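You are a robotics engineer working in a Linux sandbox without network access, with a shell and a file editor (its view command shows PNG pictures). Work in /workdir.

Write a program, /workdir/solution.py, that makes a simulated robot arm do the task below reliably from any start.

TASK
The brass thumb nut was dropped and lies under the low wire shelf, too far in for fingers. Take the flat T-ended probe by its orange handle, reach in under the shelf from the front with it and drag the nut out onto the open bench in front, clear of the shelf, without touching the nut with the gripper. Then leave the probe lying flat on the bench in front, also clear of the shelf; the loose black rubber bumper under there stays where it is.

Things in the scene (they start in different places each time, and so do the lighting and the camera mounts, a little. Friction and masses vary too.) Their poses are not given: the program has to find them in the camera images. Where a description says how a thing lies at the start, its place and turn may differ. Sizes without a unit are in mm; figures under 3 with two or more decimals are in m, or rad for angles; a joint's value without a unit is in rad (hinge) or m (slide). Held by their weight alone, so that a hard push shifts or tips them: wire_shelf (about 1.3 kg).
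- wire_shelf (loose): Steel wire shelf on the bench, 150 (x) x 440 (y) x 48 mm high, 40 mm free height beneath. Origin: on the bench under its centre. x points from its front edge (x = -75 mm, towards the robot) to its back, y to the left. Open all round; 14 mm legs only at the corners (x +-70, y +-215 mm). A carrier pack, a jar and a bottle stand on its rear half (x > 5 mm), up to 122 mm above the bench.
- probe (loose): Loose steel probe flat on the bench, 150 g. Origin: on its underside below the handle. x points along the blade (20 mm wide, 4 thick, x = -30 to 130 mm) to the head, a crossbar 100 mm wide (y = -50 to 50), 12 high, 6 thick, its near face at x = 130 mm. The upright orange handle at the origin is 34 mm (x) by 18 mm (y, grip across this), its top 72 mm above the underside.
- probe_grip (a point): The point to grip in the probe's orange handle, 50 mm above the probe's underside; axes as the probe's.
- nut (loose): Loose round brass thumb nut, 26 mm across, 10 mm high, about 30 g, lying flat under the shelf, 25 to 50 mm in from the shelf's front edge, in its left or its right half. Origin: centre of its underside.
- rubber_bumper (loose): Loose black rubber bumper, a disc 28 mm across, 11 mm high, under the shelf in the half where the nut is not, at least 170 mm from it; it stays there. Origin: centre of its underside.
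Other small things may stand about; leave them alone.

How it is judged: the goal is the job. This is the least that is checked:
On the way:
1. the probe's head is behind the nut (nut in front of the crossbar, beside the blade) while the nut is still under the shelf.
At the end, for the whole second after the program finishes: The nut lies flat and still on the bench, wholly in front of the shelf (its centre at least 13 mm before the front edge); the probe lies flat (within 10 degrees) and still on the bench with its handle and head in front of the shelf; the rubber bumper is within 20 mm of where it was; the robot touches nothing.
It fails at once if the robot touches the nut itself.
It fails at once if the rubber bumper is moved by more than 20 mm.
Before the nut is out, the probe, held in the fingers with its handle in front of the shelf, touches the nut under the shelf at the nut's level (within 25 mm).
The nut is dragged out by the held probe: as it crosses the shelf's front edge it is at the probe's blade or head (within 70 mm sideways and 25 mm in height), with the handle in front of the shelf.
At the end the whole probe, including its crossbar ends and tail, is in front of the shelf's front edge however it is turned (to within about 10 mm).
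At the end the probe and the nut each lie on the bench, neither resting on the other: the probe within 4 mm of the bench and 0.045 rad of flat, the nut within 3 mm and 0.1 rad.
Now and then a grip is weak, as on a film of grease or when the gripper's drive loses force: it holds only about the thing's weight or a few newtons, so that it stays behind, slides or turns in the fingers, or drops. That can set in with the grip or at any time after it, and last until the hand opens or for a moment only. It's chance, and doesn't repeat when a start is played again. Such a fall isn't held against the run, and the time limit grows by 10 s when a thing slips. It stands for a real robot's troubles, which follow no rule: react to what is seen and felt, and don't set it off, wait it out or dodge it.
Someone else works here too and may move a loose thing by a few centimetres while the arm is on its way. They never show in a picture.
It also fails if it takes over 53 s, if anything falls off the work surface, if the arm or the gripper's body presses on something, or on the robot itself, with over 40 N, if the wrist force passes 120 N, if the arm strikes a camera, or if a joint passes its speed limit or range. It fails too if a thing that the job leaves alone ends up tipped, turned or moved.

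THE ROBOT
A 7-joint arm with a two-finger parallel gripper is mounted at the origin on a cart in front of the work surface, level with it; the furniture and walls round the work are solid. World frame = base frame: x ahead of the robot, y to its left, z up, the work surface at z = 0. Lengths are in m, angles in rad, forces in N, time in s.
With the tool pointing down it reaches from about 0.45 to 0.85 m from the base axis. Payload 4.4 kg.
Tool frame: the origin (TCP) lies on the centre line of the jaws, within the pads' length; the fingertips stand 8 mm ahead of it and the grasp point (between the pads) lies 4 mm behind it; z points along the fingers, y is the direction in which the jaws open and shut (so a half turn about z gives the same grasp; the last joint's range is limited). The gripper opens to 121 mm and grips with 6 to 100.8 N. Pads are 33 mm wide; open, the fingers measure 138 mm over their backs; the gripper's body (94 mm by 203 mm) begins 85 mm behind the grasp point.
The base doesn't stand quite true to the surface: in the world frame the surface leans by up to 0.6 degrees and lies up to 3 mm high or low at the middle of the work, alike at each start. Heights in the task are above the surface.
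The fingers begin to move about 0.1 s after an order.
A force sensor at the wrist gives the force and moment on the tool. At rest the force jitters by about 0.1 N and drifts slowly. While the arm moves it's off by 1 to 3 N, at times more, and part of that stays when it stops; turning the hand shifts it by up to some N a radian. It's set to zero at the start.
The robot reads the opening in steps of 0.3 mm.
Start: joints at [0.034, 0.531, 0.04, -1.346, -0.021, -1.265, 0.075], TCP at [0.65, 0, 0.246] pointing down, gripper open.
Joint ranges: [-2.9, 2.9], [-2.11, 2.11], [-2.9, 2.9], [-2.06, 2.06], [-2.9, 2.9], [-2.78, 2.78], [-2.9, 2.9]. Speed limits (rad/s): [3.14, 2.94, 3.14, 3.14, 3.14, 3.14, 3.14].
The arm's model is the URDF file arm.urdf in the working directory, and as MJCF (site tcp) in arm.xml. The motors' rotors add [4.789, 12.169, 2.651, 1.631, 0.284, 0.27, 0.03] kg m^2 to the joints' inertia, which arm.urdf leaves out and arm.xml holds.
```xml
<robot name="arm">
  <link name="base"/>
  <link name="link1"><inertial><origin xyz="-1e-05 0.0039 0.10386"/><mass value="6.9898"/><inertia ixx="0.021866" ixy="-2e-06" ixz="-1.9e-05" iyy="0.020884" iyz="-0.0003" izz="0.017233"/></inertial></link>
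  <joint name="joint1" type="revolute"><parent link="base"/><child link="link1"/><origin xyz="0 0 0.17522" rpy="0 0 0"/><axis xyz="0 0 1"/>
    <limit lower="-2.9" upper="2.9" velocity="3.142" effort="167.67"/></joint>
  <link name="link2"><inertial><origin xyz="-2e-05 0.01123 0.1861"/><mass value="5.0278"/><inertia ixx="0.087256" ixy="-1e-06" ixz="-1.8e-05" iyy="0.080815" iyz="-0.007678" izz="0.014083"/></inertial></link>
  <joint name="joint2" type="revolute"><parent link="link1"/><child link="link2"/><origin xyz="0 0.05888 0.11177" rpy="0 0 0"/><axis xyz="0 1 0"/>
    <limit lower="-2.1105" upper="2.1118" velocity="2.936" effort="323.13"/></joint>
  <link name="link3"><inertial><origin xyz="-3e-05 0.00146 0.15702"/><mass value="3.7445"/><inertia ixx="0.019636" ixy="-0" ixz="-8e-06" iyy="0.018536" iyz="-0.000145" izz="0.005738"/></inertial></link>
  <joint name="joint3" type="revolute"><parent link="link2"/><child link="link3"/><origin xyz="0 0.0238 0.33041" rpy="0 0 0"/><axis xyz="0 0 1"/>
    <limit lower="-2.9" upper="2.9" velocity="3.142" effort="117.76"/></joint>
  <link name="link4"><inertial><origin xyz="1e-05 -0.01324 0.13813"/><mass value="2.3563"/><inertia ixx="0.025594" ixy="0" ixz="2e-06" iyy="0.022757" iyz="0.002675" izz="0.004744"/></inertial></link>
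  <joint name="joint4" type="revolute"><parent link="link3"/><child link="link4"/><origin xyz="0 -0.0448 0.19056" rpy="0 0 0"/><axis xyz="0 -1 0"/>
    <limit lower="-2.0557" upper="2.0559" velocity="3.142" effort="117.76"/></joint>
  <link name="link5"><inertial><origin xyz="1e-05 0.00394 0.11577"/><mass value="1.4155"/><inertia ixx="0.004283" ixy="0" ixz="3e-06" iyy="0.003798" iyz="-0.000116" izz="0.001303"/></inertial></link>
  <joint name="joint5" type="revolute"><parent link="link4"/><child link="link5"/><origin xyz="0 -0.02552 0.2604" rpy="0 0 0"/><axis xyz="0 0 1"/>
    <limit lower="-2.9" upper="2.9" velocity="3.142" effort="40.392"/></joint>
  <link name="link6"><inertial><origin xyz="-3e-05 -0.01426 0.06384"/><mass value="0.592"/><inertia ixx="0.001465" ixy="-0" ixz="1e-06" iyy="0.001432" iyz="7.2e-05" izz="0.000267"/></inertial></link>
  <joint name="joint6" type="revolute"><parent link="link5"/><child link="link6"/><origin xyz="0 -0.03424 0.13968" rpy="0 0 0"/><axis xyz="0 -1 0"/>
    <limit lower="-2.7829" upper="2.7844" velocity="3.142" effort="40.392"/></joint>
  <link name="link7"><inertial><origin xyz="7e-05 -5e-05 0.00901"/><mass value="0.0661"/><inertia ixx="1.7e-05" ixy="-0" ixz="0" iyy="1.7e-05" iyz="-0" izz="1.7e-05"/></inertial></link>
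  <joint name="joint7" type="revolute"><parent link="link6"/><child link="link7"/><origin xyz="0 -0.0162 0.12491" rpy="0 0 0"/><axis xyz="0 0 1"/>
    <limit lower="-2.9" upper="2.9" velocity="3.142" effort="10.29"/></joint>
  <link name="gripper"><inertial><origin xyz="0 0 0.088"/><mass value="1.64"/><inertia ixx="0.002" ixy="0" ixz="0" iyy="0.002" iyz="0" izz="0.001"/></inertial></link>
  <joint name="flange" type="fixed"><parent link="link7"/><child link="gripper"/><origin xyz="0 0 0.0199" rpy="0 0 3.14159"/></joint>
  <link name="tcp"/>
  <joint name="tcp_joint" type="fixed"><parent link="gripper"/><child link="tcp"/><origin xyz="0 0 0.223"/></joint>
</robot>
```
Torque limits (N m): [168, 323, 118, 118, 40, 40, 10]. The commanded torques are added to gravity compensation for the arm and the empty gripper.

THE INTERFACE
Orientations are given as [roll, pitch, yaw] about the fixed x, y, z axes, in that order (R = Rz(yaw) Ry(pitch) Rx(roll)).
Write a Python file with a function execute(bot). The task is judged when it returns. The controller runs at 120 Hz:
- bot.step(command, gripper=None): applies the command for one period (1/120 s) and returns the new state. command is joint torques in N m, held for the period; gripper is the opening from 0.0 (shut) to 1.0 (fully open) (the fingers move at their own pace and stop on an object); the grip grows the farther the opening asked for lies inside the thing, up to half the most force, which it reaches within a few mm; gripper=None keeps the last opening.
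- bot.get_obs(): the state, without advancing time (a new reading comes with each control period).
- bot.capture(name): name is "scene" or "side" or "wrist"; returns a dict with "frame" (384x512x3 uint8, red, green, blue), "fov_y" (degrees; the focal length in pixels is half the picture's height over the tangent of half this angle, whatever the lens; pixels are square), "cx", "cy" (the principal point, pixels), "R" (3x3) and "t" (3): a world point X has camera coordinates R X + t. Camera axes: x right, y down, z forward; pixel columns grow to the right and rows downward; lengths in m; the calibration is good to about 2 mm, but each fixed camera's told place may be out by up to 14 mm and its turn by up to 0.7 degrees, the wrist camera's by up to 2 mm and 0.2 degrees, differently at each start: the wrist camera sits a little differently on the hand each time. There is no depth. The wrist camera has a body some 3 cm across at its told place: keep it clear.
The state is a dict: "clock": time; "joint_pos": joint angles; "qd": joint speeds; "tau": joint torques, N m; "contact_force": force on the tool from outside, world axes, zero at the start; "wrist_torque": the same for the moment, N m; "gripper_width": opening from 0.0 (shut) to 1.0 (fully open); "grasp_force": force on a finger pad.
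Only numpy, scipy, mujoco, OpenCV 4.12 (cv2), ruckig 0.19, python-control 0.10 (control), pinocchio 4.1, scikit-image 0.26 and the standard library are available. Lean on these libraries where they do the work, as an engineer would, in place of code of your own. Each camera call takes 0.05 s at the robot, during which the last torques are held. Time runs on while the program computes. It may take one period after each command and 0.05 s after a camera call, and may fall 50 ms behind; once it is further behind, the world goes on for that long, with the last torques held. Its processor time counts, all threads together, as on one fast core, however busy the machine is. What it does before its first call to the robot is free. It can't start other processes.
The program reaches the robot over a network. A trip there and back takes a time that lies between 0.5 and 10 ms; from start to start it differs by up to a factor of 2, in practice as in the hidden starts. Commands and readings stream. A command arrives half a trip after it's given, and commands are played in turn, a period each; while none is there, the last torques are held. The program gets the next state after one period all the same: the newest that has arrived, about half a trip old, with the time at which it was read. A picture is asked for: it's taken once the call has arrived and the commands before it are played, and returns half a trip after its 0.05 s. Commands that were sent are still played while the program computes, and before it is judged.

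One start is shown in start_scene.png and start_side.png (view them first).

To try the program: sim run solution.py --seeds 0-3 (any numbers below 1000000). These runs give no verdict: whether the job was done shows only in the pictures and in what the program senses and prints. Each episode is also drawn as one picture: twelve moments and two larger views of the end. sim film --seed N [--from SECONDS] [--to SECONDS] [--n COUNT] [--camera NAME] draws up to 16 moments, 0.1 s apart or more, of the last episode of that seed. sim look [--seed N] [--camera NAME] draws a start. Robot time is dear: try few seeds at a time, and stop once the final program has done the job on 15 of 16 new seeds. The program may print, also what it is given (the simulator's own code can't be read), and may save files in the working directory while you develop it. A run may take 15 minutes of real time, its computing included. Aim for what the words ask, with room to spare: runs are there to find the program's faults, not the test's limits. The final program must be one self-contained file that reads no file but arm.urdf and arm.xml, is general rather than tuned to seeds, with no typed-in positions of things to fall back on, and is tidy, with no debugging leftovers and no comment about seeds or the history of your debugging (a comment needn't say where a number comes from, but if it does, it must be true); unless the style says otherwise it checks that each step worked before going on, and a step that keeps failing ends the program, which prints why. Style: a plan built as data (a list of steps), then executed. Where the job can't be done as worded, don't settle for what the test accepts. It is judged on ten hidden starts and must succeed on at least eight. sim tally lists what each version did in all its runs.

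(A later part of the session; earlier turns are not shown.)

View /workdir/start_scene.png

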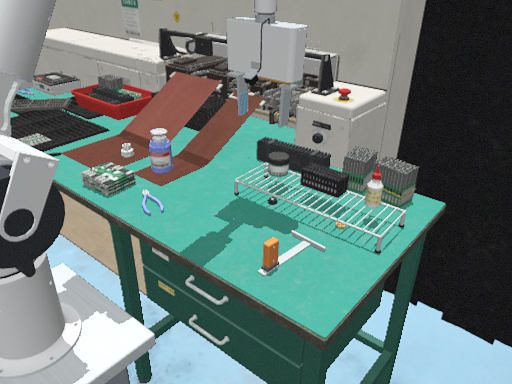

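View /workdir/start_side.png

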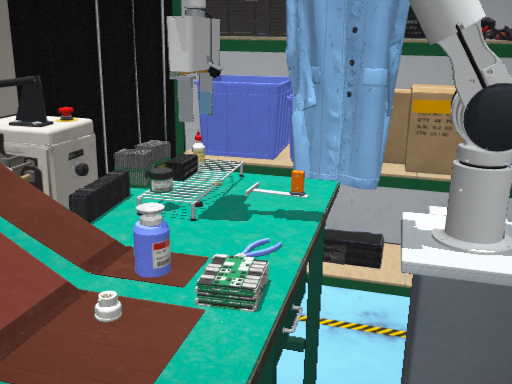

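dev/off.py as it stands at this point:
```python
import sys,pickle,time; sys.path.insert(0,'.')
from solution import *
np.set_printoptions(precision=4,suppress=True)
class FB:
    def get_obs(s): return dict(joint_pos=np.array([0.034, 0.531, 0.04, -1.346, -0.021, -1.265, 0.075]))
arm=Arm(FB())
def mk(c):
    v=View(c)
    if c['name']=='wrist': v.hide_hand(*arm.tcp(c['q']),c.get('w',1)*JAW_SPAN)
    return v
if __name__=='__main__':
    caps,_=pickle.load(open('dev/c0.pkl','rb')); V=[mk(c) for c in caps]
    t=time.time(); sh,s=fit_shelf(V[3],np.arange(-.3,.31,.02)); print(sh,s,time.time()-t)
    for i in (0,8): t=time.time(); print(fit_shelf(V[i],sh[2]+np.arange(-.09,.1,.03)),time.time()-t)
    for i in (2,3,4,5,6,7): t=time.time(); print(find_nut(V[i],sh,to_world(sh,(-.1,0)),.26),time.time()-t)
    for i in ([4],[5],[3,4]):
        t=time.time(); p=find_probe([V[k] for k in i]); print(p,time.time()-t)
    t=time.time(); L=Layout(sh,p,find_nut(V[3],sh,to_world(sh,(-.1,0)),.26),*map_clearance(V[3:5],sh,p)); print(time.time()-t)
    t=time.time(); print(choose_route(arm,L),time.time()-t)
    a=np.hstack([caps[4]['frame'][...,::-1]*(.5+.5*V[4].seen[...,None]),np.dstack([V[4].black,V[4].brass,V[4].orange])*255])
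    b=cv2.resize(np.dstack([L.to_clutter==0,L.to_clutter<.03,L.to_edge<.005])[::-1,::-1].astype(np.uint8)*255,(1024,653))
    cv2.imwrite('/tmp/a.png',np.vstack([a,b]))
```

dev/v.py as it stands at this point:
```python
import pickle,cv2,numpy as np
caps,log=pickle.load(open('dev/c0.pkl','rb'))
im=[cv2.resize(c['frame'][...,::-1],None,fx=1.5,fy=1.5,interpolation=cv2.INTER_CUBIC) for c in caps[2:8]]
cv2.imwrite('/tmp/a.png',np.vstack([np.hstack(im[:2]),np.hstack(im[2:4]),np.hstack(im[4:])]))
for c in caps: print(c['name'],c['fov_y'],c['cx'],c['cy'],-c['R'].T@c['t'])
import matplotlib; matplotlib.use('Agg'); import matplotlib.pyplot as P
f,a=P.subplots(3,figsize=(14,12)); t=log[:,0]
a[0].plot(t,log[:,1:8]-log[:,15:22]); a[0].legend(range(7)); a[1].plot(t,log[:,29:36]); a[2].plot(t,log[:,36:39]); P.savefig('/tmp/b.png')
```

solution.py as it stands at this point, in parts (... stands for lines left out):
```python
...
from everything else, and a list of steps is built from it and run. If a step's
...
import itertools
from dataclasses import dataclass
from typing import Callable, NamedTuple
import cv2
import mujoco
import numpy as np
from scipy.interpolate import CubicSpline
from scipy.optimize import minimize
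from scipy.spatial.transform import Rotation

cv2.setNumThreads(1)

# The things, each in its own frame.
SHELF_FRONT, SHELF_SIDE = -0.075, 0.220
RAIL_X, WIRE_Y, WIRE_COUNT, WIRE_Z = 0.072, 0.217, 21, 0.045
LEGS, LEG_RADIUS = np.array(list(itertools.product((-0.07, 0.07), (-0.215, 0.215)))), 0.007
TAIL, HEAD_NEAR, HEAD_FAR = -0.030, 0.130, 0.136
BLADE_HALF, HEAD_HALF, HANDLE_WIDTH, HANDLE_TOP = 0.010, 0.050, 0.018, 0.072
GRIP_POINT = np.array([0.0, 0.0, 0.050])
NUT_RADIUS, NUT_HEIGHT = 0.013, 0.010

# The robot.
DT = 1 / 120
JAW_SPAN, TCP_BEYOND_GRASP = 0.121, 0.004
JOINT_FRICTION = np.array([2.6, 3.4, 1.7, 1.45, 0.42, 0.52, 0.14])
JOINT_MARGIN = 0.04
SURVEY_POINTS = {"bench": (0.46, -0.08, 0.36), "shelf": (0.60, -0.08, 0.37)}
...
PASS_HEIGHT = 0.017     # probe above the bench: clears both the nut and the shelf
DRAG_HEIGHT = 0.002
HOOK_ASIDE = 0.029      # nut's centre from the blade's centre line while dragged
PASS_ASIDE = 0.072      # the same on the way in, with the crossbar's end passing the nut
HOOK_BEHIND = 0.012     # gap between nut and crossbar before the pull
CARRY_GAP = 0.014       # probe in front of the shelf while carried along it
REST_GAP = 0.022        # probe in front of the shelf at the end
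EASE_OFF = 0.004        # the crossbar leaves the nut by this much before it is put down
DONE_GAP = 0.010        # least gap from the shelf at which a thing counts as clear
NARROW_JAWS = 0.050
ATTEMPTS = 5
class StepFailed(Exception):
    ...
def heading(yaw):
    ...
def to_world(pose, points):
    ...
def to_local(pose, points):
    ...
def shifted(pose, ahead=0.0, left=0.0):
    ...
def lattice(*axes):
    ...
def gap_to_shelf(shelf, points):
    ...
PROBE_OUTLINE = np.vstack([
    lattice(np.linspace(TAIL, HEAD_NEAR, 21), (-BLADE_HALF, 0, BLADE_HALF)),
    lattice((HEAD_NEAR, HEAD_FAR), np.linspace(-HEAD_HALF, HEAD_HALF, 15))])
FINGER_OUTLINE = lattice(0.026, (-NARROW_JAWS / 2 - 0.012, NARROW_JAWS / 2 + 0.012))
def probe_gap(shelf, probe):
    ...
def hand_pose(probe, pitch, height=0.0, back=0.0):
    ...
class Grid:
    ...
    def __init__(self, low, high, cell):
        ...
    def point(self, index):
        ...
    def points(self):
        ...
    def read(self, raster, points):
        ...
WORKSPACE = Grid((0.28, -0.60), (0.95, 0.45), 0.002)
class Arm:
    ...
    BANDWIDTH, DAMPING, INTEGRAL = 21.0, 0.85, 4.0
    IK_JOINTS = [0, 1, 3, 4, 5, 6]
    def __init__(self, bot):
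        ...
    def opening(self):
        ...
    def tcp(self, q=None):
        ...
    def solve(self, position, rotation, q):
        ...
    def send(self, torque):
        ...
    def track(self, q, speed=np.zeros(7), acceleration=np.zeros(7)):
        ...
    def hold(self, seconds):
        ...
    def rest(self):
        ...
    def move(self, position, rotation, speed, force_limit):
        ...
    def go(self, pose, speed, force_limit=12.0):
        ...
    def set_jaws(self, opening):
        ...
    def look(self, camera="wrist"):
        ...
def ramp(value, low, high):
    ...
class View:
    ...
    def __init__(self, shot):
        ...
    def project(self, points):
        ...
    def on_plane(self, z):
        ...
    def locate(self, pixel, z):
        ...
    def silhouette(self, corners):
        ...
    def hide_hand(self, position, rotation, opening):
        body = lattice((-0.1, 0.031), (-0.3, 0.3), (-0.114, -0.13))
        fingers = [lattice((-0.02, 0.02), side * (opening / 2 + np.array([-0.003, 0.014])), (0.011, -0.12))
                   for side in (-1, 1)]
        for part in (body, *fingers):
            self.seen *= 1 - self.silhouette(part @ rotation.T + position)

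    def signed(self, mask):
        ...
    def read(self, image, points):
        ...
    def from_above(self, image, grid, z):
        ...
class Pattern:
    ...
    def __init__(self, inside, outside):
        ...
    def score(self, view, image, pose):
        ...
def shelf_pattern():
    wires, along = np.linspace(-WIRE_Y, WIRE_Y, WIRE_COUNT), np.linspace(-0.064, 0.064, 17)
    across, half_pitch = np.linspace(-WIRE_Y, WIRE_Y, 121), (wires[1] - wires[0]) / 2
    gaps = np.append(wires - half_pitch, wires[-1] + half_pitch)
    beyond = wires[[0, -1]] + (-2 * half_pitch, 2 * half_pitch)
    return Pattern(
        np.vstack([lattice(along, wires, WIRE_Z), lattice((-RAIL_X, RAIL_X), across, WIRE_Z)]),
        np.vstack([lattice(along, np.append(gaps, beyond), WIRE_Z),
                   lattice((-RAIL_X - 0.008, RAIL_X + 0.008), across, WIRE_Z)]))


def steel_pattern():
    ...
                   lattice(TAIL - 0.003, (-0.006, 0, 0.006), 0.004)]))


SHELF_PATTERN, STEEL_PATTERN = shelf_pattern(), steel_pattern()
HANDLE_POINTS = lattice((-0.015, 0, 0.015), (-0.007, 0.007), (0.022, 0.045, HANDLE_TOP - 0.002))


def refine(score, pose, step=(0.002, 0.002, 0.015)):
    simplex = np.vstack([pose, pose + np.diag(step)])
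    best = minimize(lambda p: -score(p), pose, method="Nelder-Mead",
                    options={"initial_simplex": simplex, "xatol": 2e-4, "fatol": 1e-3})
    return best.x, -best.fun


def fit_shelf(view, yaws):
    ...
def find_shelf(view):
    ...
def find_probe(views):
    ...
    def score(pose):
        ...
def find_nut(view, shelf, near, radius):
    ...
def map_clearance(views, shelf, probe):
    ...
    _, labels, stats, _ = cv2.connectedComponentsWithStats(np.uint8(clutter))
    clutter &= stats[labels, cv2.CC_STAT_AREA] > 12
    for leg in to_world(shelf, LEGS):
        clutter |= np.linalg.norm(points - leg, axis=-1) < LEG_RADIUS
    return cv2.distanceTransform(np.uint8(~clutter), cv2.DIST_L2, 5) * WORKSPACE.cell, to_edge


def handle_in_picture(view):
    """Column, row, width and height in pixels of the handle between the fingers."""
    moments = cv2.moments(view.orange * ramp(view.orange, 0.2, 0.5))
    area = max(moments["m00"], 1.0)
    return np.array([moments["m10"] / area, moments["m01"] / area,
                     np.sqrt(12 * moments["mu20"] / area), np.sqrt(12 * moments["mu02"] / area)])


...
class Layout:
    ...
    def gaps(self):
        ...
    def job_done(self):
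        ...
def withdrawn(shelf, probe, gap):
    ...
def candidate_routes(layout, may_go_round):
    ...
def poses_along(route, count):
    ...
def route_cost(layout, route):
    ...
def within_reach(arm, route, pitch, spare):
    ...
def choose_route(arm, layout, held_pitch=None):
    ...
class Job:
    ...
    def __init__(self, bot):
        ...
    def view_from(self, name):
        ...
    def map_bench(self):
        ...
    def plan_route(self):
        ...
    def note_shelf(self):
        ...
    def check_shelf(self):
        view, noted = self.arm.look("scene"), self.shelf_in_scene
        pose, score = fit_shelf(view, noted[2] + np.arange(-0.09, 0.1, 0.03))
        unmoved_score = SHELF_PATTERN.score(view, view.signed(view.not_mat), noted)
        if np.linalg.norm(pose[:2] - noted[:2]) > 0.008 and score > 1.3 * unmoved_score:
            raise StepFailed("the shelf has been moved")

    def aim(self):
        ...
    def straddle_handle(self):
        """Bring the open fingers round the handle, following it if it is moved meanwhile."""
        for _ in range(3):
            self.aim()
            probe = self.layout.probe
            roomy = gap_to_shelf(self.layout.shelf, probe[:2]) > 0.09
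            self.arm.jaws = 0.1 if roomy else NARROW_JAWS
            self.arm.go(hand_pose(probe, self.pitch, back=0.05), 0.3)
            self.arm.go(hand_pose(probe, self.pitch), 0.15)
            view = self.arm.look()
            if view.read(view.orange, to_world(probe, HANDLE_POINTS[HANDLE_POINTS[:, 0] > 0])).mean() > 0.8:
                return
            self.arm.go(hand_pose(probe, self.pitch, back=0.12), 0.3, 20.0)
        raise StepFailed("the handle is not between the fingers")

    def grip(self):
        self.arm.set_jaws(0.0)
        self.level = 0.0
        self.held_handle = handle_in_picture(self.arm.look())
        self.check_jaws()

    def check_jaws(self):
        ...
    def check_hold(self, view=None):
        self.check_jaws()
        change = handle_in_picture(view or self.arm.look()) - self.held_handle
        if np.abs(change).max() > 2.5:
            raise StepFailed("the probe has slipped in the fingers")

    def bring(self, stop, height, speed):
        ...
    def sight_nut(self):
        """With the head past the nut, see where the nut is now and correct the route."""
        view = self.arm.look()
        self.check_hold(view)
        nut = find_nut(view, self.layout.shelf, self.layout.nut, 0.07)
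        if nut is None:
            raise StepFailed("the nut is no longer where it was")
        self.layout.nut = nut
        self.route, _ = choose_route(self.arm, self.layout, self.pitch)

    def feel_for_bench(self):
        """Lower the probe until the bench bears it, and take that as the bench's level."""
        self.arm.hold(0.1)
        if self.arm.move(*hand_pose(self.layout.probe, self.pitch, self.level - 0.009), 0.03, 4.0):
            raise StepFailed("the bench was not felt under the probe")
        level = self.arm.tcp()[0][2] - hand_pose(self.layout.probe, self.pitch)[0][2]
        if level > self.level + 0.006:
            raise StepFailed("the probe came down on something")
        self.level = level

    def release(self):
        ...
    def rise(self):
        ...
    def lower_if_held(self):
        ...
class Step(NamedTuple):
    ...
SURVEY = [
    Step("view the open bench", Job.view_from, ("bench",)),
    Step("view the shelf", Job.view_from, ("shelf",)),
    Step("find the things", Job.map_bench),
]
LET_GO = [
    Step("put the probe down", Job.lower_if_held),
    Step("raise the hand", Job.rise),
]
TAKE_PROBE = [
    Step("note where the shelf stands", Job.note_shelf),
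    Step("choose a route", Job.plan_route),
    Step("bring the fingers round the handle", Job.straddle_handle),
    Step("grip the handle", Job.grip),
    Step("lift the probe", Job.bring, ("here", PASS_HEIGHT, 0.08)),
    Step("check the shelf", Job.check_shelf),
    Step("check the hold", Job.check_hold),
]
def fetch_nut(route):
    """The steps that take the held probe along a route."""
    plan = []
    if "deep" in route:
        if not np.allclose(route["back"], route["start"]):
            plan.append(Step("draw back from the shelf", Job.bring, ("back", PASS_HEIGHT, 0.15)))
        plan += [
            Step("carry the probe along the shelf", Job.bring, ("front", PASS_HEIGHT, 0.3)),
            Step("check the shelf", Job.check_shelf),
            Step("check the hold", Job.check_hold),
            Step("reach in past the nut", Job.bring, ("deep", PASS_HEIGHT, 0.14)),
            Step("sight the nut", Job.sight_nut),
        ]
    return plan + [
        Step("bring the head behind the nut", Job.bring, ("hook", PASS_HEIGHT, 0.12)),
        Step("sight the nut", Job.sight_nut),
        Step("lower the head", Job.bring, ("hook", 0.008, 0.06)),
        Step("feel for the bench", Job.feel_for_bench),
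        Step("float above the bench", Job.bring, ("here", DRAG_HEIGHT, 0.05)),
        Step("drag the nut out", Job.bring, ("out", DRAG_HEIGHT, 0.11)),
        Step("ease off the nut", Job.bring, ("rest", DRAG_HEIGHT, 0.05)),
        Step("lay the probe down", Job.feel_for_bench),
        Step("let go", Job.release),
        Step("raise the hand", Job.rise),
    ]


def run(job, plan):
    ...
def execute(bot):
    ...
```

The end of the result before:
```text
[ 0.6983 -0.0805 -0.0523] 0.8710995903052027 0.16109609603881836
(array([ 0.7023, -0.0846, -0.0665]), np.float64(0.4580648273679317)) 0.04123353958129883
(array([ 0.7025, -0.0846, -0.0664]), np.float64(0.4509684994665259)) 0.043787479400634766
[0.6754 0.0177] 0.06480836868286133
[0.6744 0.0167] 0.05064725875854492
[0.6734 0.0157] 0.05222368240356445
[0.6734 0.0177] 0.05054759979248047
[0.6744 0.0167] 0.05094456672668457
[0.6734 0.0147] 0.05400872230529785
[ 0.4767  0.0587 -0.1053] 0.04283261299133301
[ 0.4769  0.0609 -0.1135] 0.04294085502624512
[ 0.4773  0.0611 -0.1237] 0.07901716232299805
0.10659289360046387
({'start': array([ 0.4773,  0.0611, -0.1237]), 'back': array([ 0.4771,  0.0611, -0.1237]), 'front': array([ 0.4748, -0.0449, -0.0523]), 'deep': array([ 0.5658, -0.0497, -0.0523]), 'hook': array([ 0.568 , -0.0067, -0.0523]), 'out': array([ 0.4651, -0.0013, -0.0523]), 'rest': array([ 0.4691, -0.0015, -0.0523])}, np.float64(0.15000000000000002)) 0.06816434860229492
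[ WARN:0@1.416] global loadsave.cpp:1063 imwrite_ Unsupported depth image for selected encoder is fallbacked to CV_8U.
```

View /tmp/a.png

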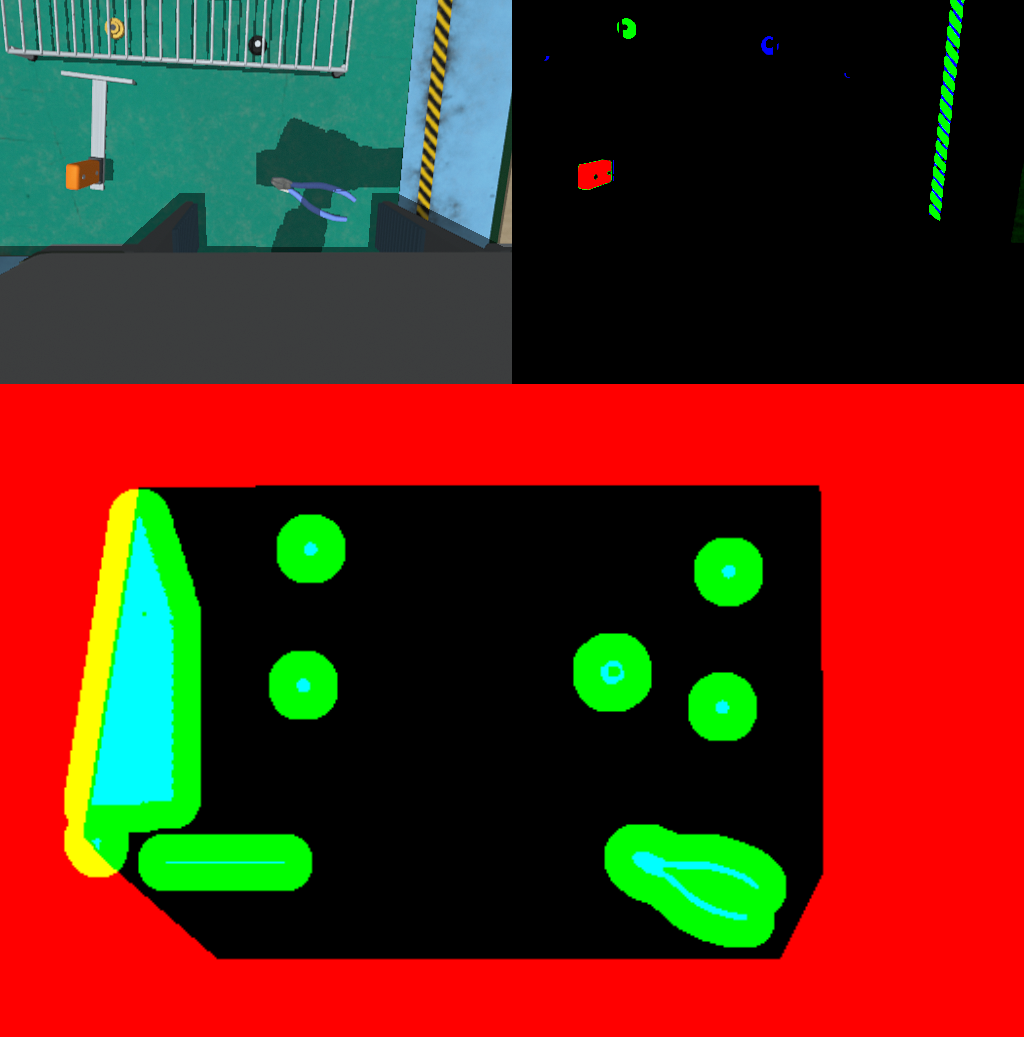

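```bash
cd /workdir && sed -i 's/lattice((-0.1, 0.031)/lattice((-0.1, 0.034)/' solution.py && sim run dev/trace.py --seeds 0
```

```text
seed 0: ran (18.56 s, 0.43 s of it while the program computed)
  peaks (forces smoothed over 0.04 s; joint_speed as a share of its limit): {'wrist_N': 16.89, 'joint_speed': 0.31}
  printed:
           fit_shelf (array([ 0.6979, -0.0802, -0.0516]), np.float64(0.8686018660204146))
           find_nut [0.674  0.0169]
           find_probe [ 0.477   0.06   -0.1125]
           fit_shelf (array([ 0.7026, -0.0845, -0.0655]), np.float64(0.4787727622890418))
           choose_route (['start', 'back', 'front', 'deep', 'hook', 'out', 'rest'], array([ 0.5677, -0.0066, -0.0516]), array([ 0.4687, -0.0015, -0.0516]), np.float64(0.15000000000000002))
           find_probe [ 0.4781  0.0602 -0.1128]
           choose_route (['start', 'back', 'front', 'deep', 'hook', 'out', 'rest'], array([ 0.5677, -0.0066, -0.0516]), array([ 0.4687, -0.0015, -0.0516]), np.float64(0.15000000000000002))
      4.8 bring the fingers round the handle: F 2.9 grip 0-0 lvl 0.0
           handle_in_picture [290.6288 218.5551  28.9156  63.9141]
      5.7 grip the handle: F 0.6 grip 0-50 lvl 0.0
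      6.2 lift the probe: F 3.1 grip 50-50 lvl 0.0
           fit_shelf (array([ 0.7012, -0.1064, -0.067 ]), np.float64(0.4813455841980928))
           handle_in_picture [290.634  218.5288  28.2838  63.9633]
      6.8 draw back from the shelf: F 0.3 grip 50-50 lvl 0.0
      7.5 carry the probe along the shelf: F 3.0 grip 50-50 lvl 0.0
           fit_shelf (array([ 0.6996, -0.1285, -0.0677]), np.float64(0.41386225364756885))
           handle_in_picture [290.623  218.5152  27.9159  63.9774]
      9.0 reach in past the nut: F 1.6 grip 50-50 lvl 0.0
           handle_in_picture [290.6336 218.5252  27.9006  63.9776]
           find_nut [0.675  0.0159]
           choose_route (['start', 'hook', 'out', 'rest'], array([ 0.5687, -0.0076, -0.0516]), array([ 0.4686, -0.0025, -0.0516]), np.float64(0.15000000000000002))
      9.1 sight the nut: F 0.3 grip 50-50 lvl 0.0
      9.8 bring the head behind the nut: F 1.5 grip 50-50 lvl 0.0
           handle_in_picture [290.634  218.5289  27.9067  63.9747]
           find_nut [0.675  0.0169]
           choose_route (['start', 'hook', 'out', 'rest'], array([ 0.5687, -0.0066, -0.0516]), array([ 0.4687, -0.0015, -0.0516]), np.float64(0.15000000000000002))
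      9.9 sight the nut: F 0.5 grip 50-50 lvl 0.0
     10.3 lower the head: F 1.6 grip 50-50 lvl 0.0
     11.0 feel for the bench: F 14.5 grip 50-50 lvl -0.2
     11.3 float above the bench: F 3.7 grip 50-50 lvl -0.2
     13.1 drag the nut out: F 1.7 grip 50-50 lvl -0.2
     13.4 ease off the nut: F 0.7 grip 50-50 lvl -0.2
     13.8 lay the probe down: F 15.9 grip 50-50 lvl 0.3
     14.3 let go: F 3.2 grip 0-50 lvl 0.3
     15.0 raise the hand: F 3.1 grip 0-0 lvl 0.3
           fit_shelf (array([ 0.6979, -0.0802, -0.0519]), np.float64(0.8715144924264716))
           find_nut [0.583 0.022]
           find_probe [ 0.468   0.0001 -0.0529]
    Done: the nut lies 32 mm and the probe 23 mm clear of the shelf.
    saved 0
seed 0 drawn, picture: /workdir/pics/film_2_0.png
1 run
```

View /workdir/pics/film_2_0.png

```bash
cd /workdir && cat > dev/show.py <<'E'
import sys,pickle,cv2,numpy as np
caps,log,marks=pickle.load(open(f'dev/t{sys.argv[1]}.pkl','rb'))
im=[]
for c in caps:
    if c['name']!='wrist': continue
    f=c['frame'][:270,:,::-1].copy(); cv2.putText(f,f"{c['clock']:.1f} {c['step']}",(5,264),0,.5,(0,255,255)); im.append(f)
while len(im)%4: im.append(im[0]*0)
cv2.imwrite('/tmp/a.png',np.vstack([np.hstack(im[i:i+4]) for i in range(0,len(im),4)]))
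import matplotlib; matplotlib.use('Agg'); import matplotlib.pyplot as P
sys.path[:0]=['dev']; from off import arm
f,a=P.subplots(4,figsize=(16,12),sharex=True); t=log[:,0]
a[0].plot(t[1:],[1e3*(arm.tcp(l[1:8])[0]-arm.tcp(k[8:15])[0]) for l,k in zip(log[1:],log)]); a[0].set_ylim(-3,3); a[1].plot(t,log[:,15:18]); a[2].plot(t,log[:,18:21]); a[3].plot(t,log[:,21]*121,t,log[:,22])
for m in marks: a[3].text(m[0],60,m[1],rotation=90,size=7)
for x in a: x.grid()
P.tight_layout(); P.savefig('/tmp/b.png')
E
python dev/show.py 0
```

View /tmp/a.png

View /tmp/b.png

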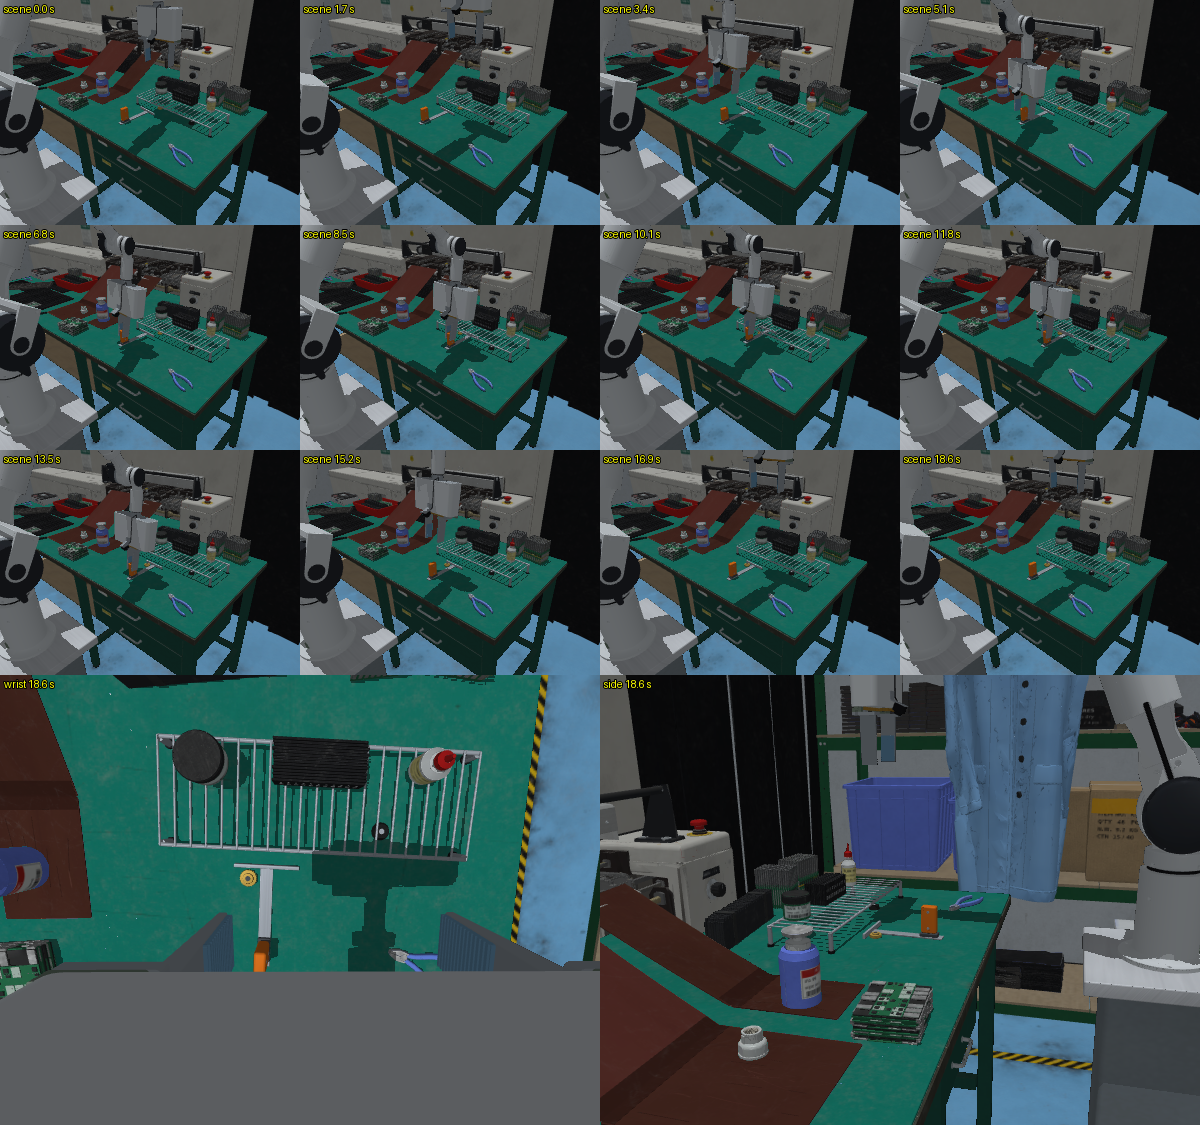

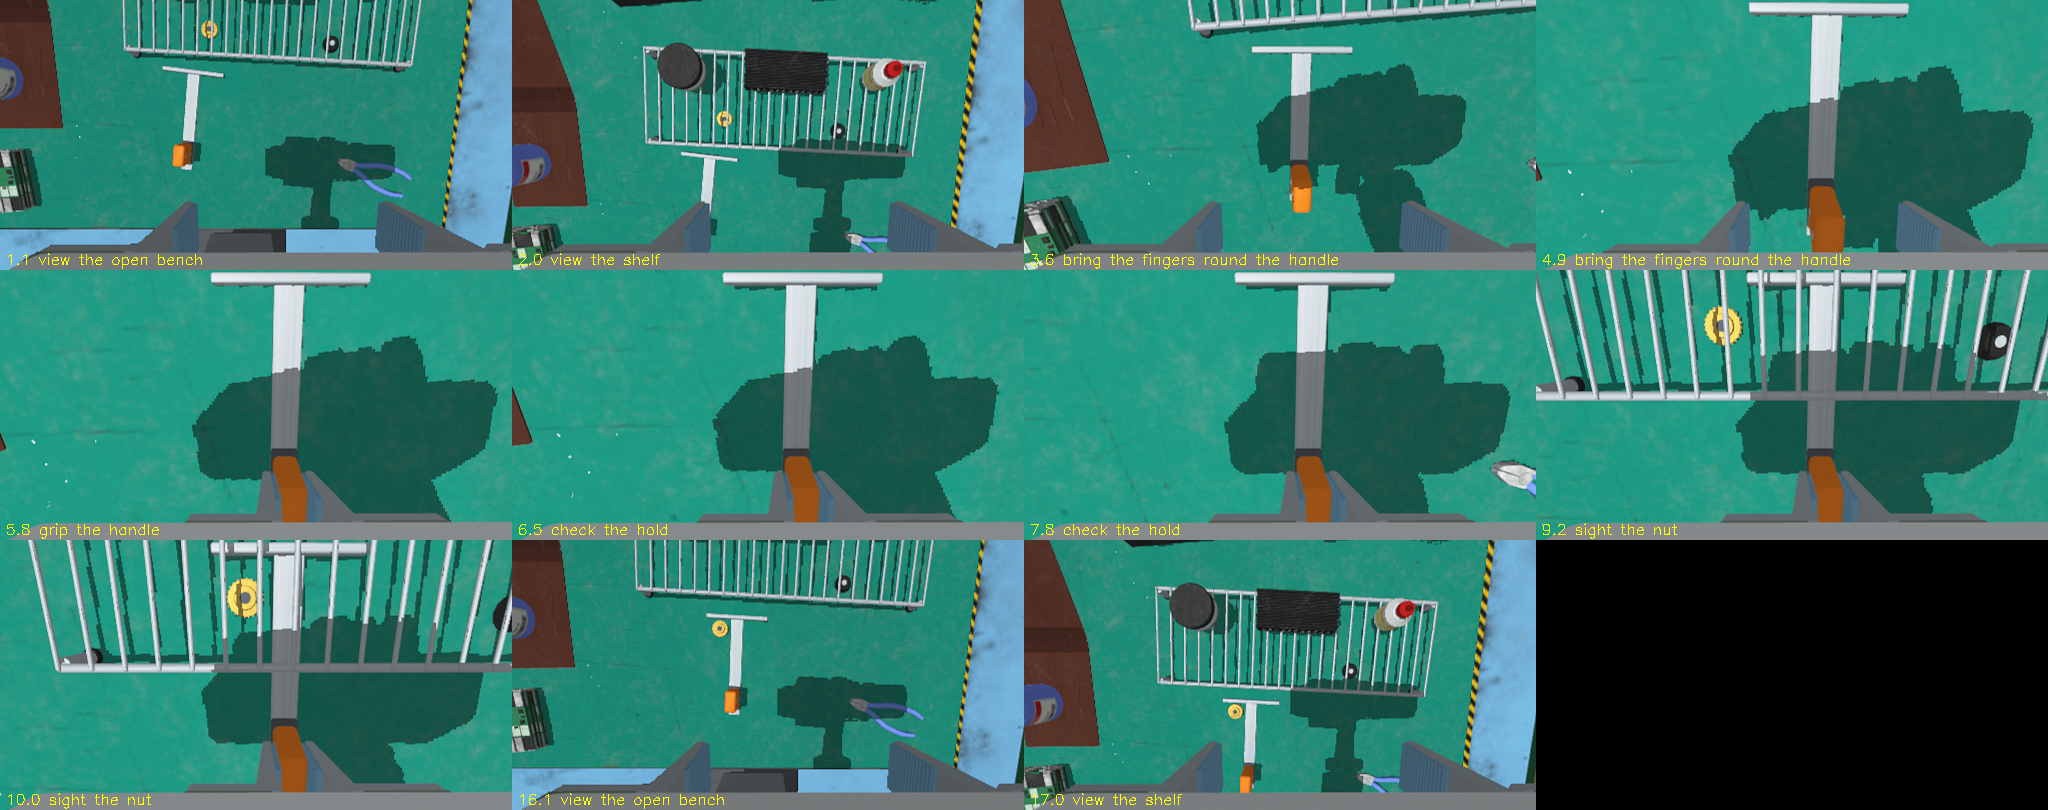

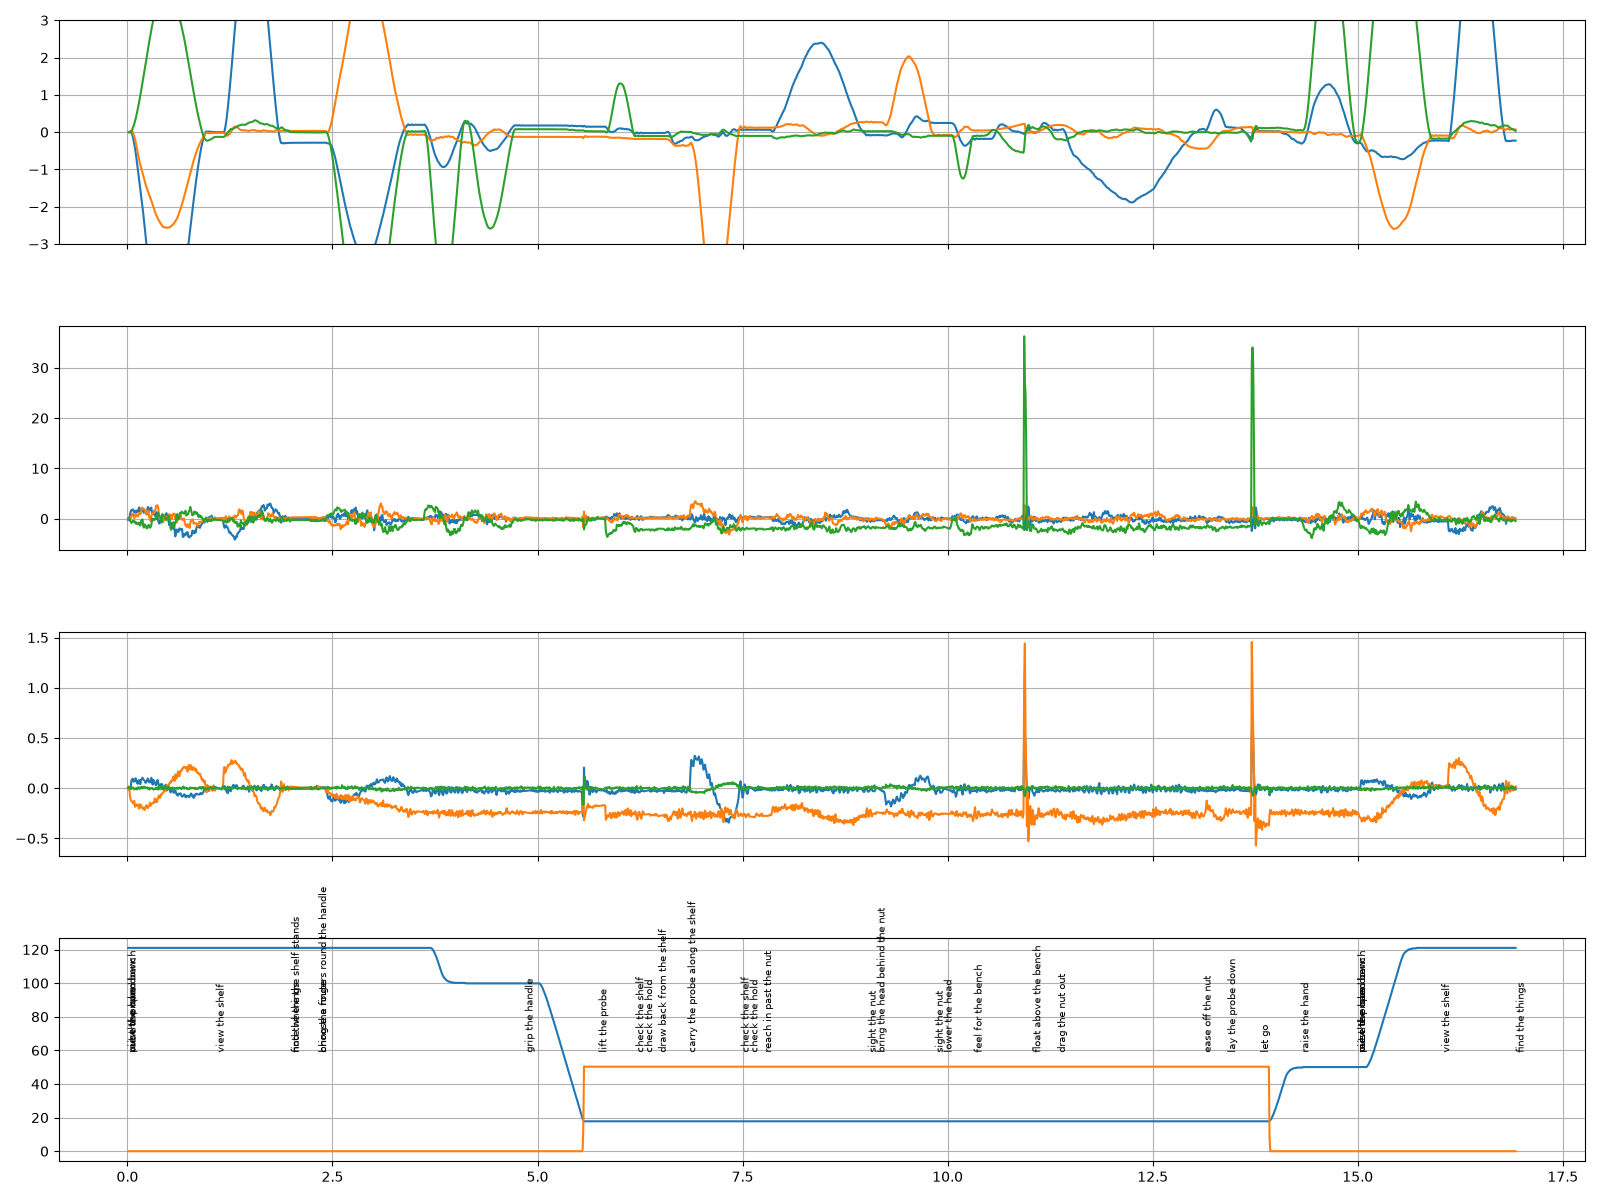

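```bash
cd /workdir && cat > dev/ed.py <<'E'
s=open('solution.py').read()
def rep(a,b):
    global s
    assert s.count(a)==1,(s.count(a),a)
    s=s.replace(a,b)
def save(): open('solution.py','w').write(s)
E
python - <<'E'
exec(open('dev/ed.py').read())
rep('''    moments = cv2.moments(view.orange * ramp(view.orange, 0.2, 0.5))
''','''    near = view.silhouette(to_world(probe, lattice((-0.04, 0.04), (-0.02, 0.02), (0, 0.1))))
    moments = cv2.moments(view.orange * near)
''')
rep('def handle_in_picture(view):','''def handle_is_at(view, probe):
    """Whether a close picture shows the handle's front face where the probe pose puts it."""
    return HANDLE_FACE.score(view, 2 * view.orange - 1, probe) > 0.7


def handle_in_picture(view, probe):''')
rep('''

def refine(''','''HANDLE_FACE = Pattern(lattice(0.014, (-0.005, 0.005), (0.026, 0.045)), lattice(0.024, (-0.005, 0.005), 0.016))


def refine(''')
rep('''            view = self.arm.look()
            if view.read(view.orange, to_world(probe, HANDLE_POINTS[HANDLE_POINTS[:, 0] > 0])).mean() > 0.8:
''','''            if handle_is_at(self.arm.look(), probe):
''')
rep('''        self.held_handle = handle_in_picture(self.arm.look())
        self.check_jaws()
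''','''        view = self.arm.look()
        self.held_handle = handle_in_picture(view, self.layout.probe)
        self.check_jaws()
        if not handle_is_at(view, self.layout.probe):
            raise StepFailed("the handle sits askew in the fingers")
''')
rep('''handle_in_picture(view or self.arm.look()) - self.held_handle
        if np.abs(change).max() > 2.5:''','''handle_in_picture(view or self.arm.look(), self.layout.probe) - self.held_handle
        if np.abs(change).max() > 1.5:''')
rep('''        pose, score = fit_shelf(view, noted[2] + np.arange(-0.09, 0.1, 0.03))
        unmoved_score = SHELF_PATTERN.score(view, view.signed(view.not_mat), noted)
        if np.linalg.norm(pose[:2] - noted[:2]) > 0.008 and score > 1.3 * unmoved_score:
''','''        _, score = fit_shelf(view, noted[2] + np.arange(-0.09, 0.1, 0.03))
        # With an end hidden by the arm, a fit that is out by whole wires can be the best one.
        image = view.signed(view.not_mat)
        unmoved = max(SHELF_PATTERN.score(view, image, shifted(noted, 0, n * WIRE_PITCH)) for n in range(-3, 4))
        if score > 1.4 * unmoved:
''')
rep('''LEGS, LEG_RADIUS =''','''WIRE_PITCH = 2 * WIRE_Y / (WIRE_COUNT - 1)
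LEGS, LEG_RADIUS =''')
rep('''    across, half_pitch = np.linspace(-WIRE_Y, WIRE_Y, 121), (wires[1] - wires[0]) / 2
    gaps = np.append(wires - half_pitch, wires[-1] + half_pitch)
    beyond = wires[[0, -1]] + (-2 * half_pitch, 2 * half_pitch)
''','''    across = np.linspace(-WIRE_Y, WIRE_Y, 121)
    gaps = np.append(wires - WIRE_PITCH / 2, WIRE_Y + WIRE_PITCH / 2)
    beyond = (-WIRE_Y - WIRE_PITCH, WIRE_Y + WIRE_PITCH)
''')
rep('self.level - 0.009), 0.03, 4.0)','self.level - 0.008), 0.014, 3.5)')
rep('''    def feel_for_bench(self):''','''    def check_nut_out(self):
        view = self.arm.look()
        self.check_hold(view)
        nut = find_nut(view, self.layout.shelf, to_world(self.layout.probe, (HEAD_NEAR, 0)), 0.06)
        if nut is None or gap_to_shelf(self.layout.shelf, nut) < NUT_RADIUS + DONE_GAP:
            raise StepFailed("the nut did not come out with the probe")

    def feel_for_bench(self):''')
rep('''        Step("lay the probe down"''','''        Step("check the nut", Job.check_nut_out),
        Step("lay the probe down"''')
rep('''        if not np.allclose(route["back"], route["start"]):''','''        if np.linalg.norm(route["back"] - route["start"]) > 0.001:''')
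save()
E
python - <<'E'
import sys; sys.path.insert(0,'dev')
from off import *
caps,_,_=pickle.load(open('dev/t0.pkl','rb')); W=[c for c in caps if c['name']=='wrist']
p=np.array([0.4781,0.0602,-0.1128])
for i in (3,4):
    v=mk(W[i]); print([round(HANDLE_FACE.score(v,2*v.orange-1,shifted(p,d)),2) for d in np.arange(-.012,.0121,.002)],[round(HANDLE_FACE.score(v,2*v.orange-1,shifted(p,0,d)),2) for d in np.arange(-.008,.0081,.002)])
E
sim run dev/trace.py --seeds 10-12
```

```text
[0.0, 0.0, 0.0, 1.0, 1.0, 1.0, 1.0, 1.0, 1.0, 0.97, 0.5, 0.31, 0.25] [0.5, 0.5, 0.51, 1.0, 1.0, 1.0, 1.0, 0.56, 0.5]
[0.0, 0.0, 0.0, 1.0, 1.0, 1.0, 1.0, 1.0, 1.0, 0.83, 0.34, 0.25, 0.25] [0.5, 0.5, 0.5, 0.99, 1.0, 1.0, 0.85, 0.5, 0.5]
seed 10: ran (20.84 s, 0.59 s of it while the program computed)
  peaks (forces smoothed over 0.04 s; joint_speed as a share of its limit): {'wrist_N': 8.28, 'joint_speed': 0.31}
  printed:
           fit_shelf (array([ 0.6952, -0.1355, -0.0702]), np.float64(0.8296756649000684))
           find_nut [ 0.6494 -0.2274]
           find_probe [ 0.3821  0.1937 -0.213 ]
           fit_shelf (array([ 0.7108, -0.1268, -0.0773]), np.float64(0.44742679069994823))
           choose_route (['start', 'back', 'front', 'deep', 'hook', 'out', 'rest'], array([ 0.5508, -0.1811, -0.1702]), array([ 0.4552, -0.1647, -0.1702]), np.float64(0.25))
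           find_probe [ 0.3827  0.1943 -0.2062]
           choose_route (['start', 'back', 'front', 'deep', 'hook', 'out', 'rest'], array([ 0.5508, -0.1811, -0.1702]), array([ 0.4552, -0.1647, -0.1702]), np.float64(0.25))
      5.2 bring the fingers round the handle: F 3.1 grip 0-0 lvl 0.0
           handle_in_picture [287.0784 216.1403  27.7088  66.2861]
      6.1 grip the handle: F 4.0 grip 0-50 lvl 0.0
      6.6 lift the probe: F 6.5 grip 50-50 lvl 0.0
           fit_shelf (array([ 0.7094, -0.1483, -0.0788]), np.float64(0.4563294044914494))
           handle_in_picture [287.0765 216.1708  27.7211  66.3757]
      8.9 carry the probe along the shelf: F 1.7 grip 50-50 lvl 0.0
           fit_shelf (array([ 0.7103, -0.1282, -0.0748]), np.float64(0.36861594764866196))
           handle_in_picture [287.0282 216.1592  27.7515  66.4703]
     10.5 reach in past the nut: F 1.0 grip 50-50 lvl 0.0
           handle_in_picture [287.0302 216.1614  27.7492  66.4658]
           find_nut [ 0.6504 -0.2274]
           choose_route (['start', 'hook', 'out', 'rest'], array([ 0.5518, -0.1811, -0.1702]), array([ 0.4552, -0.1645, -0.1702]), np.float64(0.25))
     10.6 sight the nut: F 0.4 grip 50-50 lvl 0.0
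     11.3 bring the head behind the nut: F 1.5 grip 50-50 lvl 0.0
           handle_in_picture [287.0153 216.1786  27.7455  66.5038]
           find_nut [ 0.6504 -0.2284]
           choose_route (['start', 'hook', 'out', 'rest'], array([ 0.5518, -0.1821, -0.1702]), array([ 0.4551, -0.1655, -0.1702]), np.float64(0.25))
     11.4 sight the nut: F 0.5 grip 50-50 lvl 0.0
     11.8 lower the head: F 1.3 grip 50-50 lvl 0.0
     13.1 feel for the bench: F 10.3 grip 50-50 lvl 0.1
     13.3 float above the bench: F 6.2 grip 50-50 lvl 0.1
     15.1 drag the nut out: F 1.4 grip 50-50 lvl 0.1
     15.4 ease off the nut: F 0.5 grip 50-50 lvl 0.1
           handle_in_picture [287.021  216.1529  27.7459  66.4622]
           find_nut [ 0.5613 -0.2135]
     16.1 lay the probe down: F 10.5 grip 50-50 lvl 0.5
     16.6 let go: F 5.1 grip 0-50 lvl 0.5
     17.3 raise the hand: F 3.3 grip 0-0 lvl 0.5
           fit_shelf (array([ 0.6952, -0.1355, -0.0698]), np.float64(0.834494712672074))
           find_nut [ 0.5614 -0.2125]
           find_probe [ 0.455  -0.1614 -0.1696]
    Done: the nut lies 40 mm and the probe 22 mm clear of the shelf.
    saved 2
seed 11: ran (18.95 s, 0.55 s of it while the program computed)
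  peaks (forces smoothed over 0.04 s; joint_speed as a share of its limit): {'wrist_N': 10.26, 'joint_speed': 0.31}
  printed:
           fit_shelf (array([ 0.6381, -0.0041, -0.0927]), np.float64(0.7902868272198563))
           find_nut [0.6056 0.1422]
           find_probe [0.4189 0.0871 0.104 ]
           fit_shelf (array([ 0.6089, -0.0575, -0.0832]), np.float64(0.41981033346144386))
           choose_route (['start', 'back', 'front', 'deep', 'hook', 'out', 'rest'], array([ 0.4983,  0.123 , -0.0927]), array([ 0.4167,  0.1306, -0.0927]), np.float64(0.25))
           find_probe [0.4198 0.0891 0.1005]
           choose_route (['start', 'back', 'front', 'deep', 'hook', 'out', 'rest'], array([ 0.4983,  0.123 , -0.0927]), array([ 0.4167,  0.1306, -0.0927]), np.float64(0.25))
      5.0 bring the fingers round the handle: F 4.8 grip 0-0 lvl 0.0
           handle_in_picture [290.6062 217.2041  27.5264  67.0754]
      5.9 grip the handle: F 0.7 grip 0-50 lvl 0.0
      6.3 lift the probe: F 3.8 grip 50-50 lvl 0.0
           fit_shelf (array([ 0.6144,  0.0074, -0.0841]), np.float64(0.4200038608327997))
           handle_in_picture [290.5939 217.1983  27.5339  67.0642]
      7.0 draw back from the shelf: F 1.1 grip 50-50 lvl 0.0
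      7.3 carry the probe along the shelf: F 1.3 grip 50-50 lvl 0.0
           fit_shelf (array([ 0.6108, -0.0357, -0.0849]), np.float64(0.4159476449575027))
           handle_in_picture [290.6052 217.2567  27.5991  66.9588]
      8.6 reach in past the nut: F 1.7 grip 50-50 lvl 0.0
           handle_in_picture [290.598  217.2417  27.5812  67.0157]
           find_nut [0.6066 0.1432]
           choose_route (['start', 'hook', 'out', 'rest'], array([ 0.4993,  0.124 , -0.0927]), array([ 0.4168,  0.1317, -0.0927]), np.float64(0.25))
      8.7 sight the nut: F 0.3 grip 50-50 lvl 0.0
      9.4 bring the head behind the nut: F 1.8 grip 50-50 lvl 0.0
           handle_in_picture [290.6081 217.2519  27.576   66.9979]
           find_nut [0.6066 0.1442]
           choose_route (['start', 'hook', 'out', 'rest'], array([ 0.4993,  0.125 , -0.0927]), array([ 0.4168,  0.1327, -0.0927]), np.float64(0.25))
      9.6 sight the nut: F 0.5 grip 50-50 lvl 0.0
      9.9 lower the head: F 1.3 grip 50-50 lvl 0.0
     11.2 feel for the bench: F 12.1 grip 50-50 lvl -0.5
     11.5 float above the bench: F 6.3 grip 50-50 lvl -0.5
     13.0 drag the nut out: F 1.2 grip 50-50 lvl -0.5
     13.3 ease off the nut: F 0.6 grip 50-50 lvl -0.5
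           handle_in_picture [290.6091 217.2377  27.5876  67.0061]
           find_nut [0.5313 0.1516]
     14.1 lay the probe down: F 11.6 grip 50-50 lvl -0.2
     14.6 let go: F 4.6 grip 0-50 lvl -0.2
     15.3 raise the hand: F 3.0 grip 0-0 lvl -0.2
           fit_shelf (array([ 0.638 , -0.0041, -0.0929]), np.float64(0.8063932108360597))
           find_nut [0.5325 0.1482]
           find_probe [ 0.4161  0.1308 -0.0925]
    Done: the nut lies 31 mm and the probe 23 mm clear of the shelf.
    saved 1
seed 12: ran (23.92 s, 2.4 s of it while the program computed)
  peaks (forces smoothed over 0.04 s; joint_speed as a share of its limit): {'wrist_N': 2.57, 'joint_speed': 0.31}
  printed:
           fit_shelf (array([ 0.6238,  0.0208, -0.0671]), np.float64(0.7652310111312665))
           find_nut [ 0.59   -0.0765]
           find_probe [ 0.4067  0.1389 -0.0111]
           fit_shelf (array([ 0.6146,  0.0118, -0.0571]), np.float64(0.42962688551182104))
           choose_route (['start', 'back', 'front', 'deep', 'hook', 'out', 'rest'], array([ 0.4872, -0.0406, -0.0671]), array([ 0.3866, -0.0338, -0.0671]), np.float64(0.35000000000000003))
           find_probe [ 0.4212  0.1404 -3.0577]
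      3.8 bring the fingers round the handle: F 2.3 grip 0-0 lvl 0.0
    At 3.8 s, bring the fingers round the handle: there is no free route for the probe within reach.
           fit_shelf (array([ 0.624 ,  0.0208, -0.0668]), np.float64(0.765008658837023))
           find_nut [ 0.5902 -0.0766]
           find_probe [ 0.4066  0.1399 -0.0178]
           fit_shelf (array([ 0.6145,  0.0118, -0.0575]), np.float64(0.4309464058020651))
           choose_route (['start', 'back', 'front', 'deep', 'hook', 'out', 'rest'], array([ 0.4873, -0.0406, -0.0668]), array([ 0.3868, -0.0339, -0.0668]), np.float64(0.35000000000000003))
           find_probe [ 0.4218  0.1404 -3.0604]
      7.8 bring the fingers round the handle: F 3.3 grip 0-0 lvl 0.0
    At 7.8 s, bring the fingers round the handle: there is no free route for the probe within reach.
           fit_shelf (array([ 0.624 ,  0.0208, -0.0667]), np.float64(0.7655351756922626))
           find_nut [ 0.5902 -0.0766]
           find_probe [ 0.4065  0.1399 -0.0194]
           fit_shelf (array([ 0.6133, -0.0097, -0.057 ]), np.float64(0.43057238026848244))
           choose_route (['start', 'back', 'front', 'deep', 'hook', 'out', 'rest'], array([ 0.4874, -0.0406, -0.0667]), array([ 0.3868, -0.0339, -0.0667]), np.float64(0.35000000000000003))
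           find_probe [ 0.4217  0.1404 -3.0595]
     11.8 bring the fingers round the handle: F 4.0 grip 0-0 lvl 0.0
    At 11.8 s, bring the fingers round the handle: there is no free route for the probe within reach.
           fit_shelf (array([ 0.6239,  0.0208, -0.0671]), np.float64(0.76573121046291))
           find_nut [ 0.5902 -0.0765]
           find_probe [ 0.4066  0.1398 -0.019 ]
           fit_shelf (array([ 0.6145,  0.0118, -0.0573]), np.float64(0.4318279927489599))
           choose_route (['start', 'back', 'front', 'deep', 'hook', 'out', 'rest'], array([ 0.4873, -0.0406, -0.0671]), array([ 0.3867, -0.0338, -0.0671]), np.float64(0.35000000000000003))
           find_probe [ 0.4217  0.1403 -3.0608]
     15.8 bring the fingers round the handle: F 3.8 grip 0-0 lvl 0.0
    At 15.8 s, bring the fingers round the handle: there is no free route for the probe within reach.
           fit_shelf (array([ 0.6239,  0.0207, -0.0672]), np.float64(0.7655610417802263))
           find_nut [ 0.5901 -0.0765]
           find_probe [ 0.4066  0.1398 -0.0186]
           fit_shelf (array([ 0.6144,  0.0118, -0.0566]), np.float64(0.4316093267705442))
           choose_route (['start', 'back', 'front', 'deep', 'hook', 'out', 'rest'], array([ 0.4873, -0.0406, -0.0672]), array([ 0.3867, -0.0338, -0.0672]), np.float64(0.35000000000000003))
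           find_probe [ 0.4217  0.1403 -3.0608]
     19.9 bring the fingers round the handle: F 2.7 grip 0-0 lvl 0.0
    At 19.9 s, bring the fingers round the handle: there is no free route for the probe within reach.
           fit_shelf (array([ 0.6239,  0.0208, -0.0663]), np.float64(0.7652727202733797))
           find_nut [ 0.5901 -0.0766]
           find_probe [ 0.4065  0.1397 -0.0179]
    Giving up after 5 attempts; bring the fingers round the handle: there is no free route for the probe within reach.
    saved 3
seed 10 drawn, picture: /workdir/pics/film_5_10.png
seed 11 drawn, picture: /workdir/pics/film_5_11.png
seed 12 drawn, picture: /workdir/pics/film_5_12.png
3 run
```

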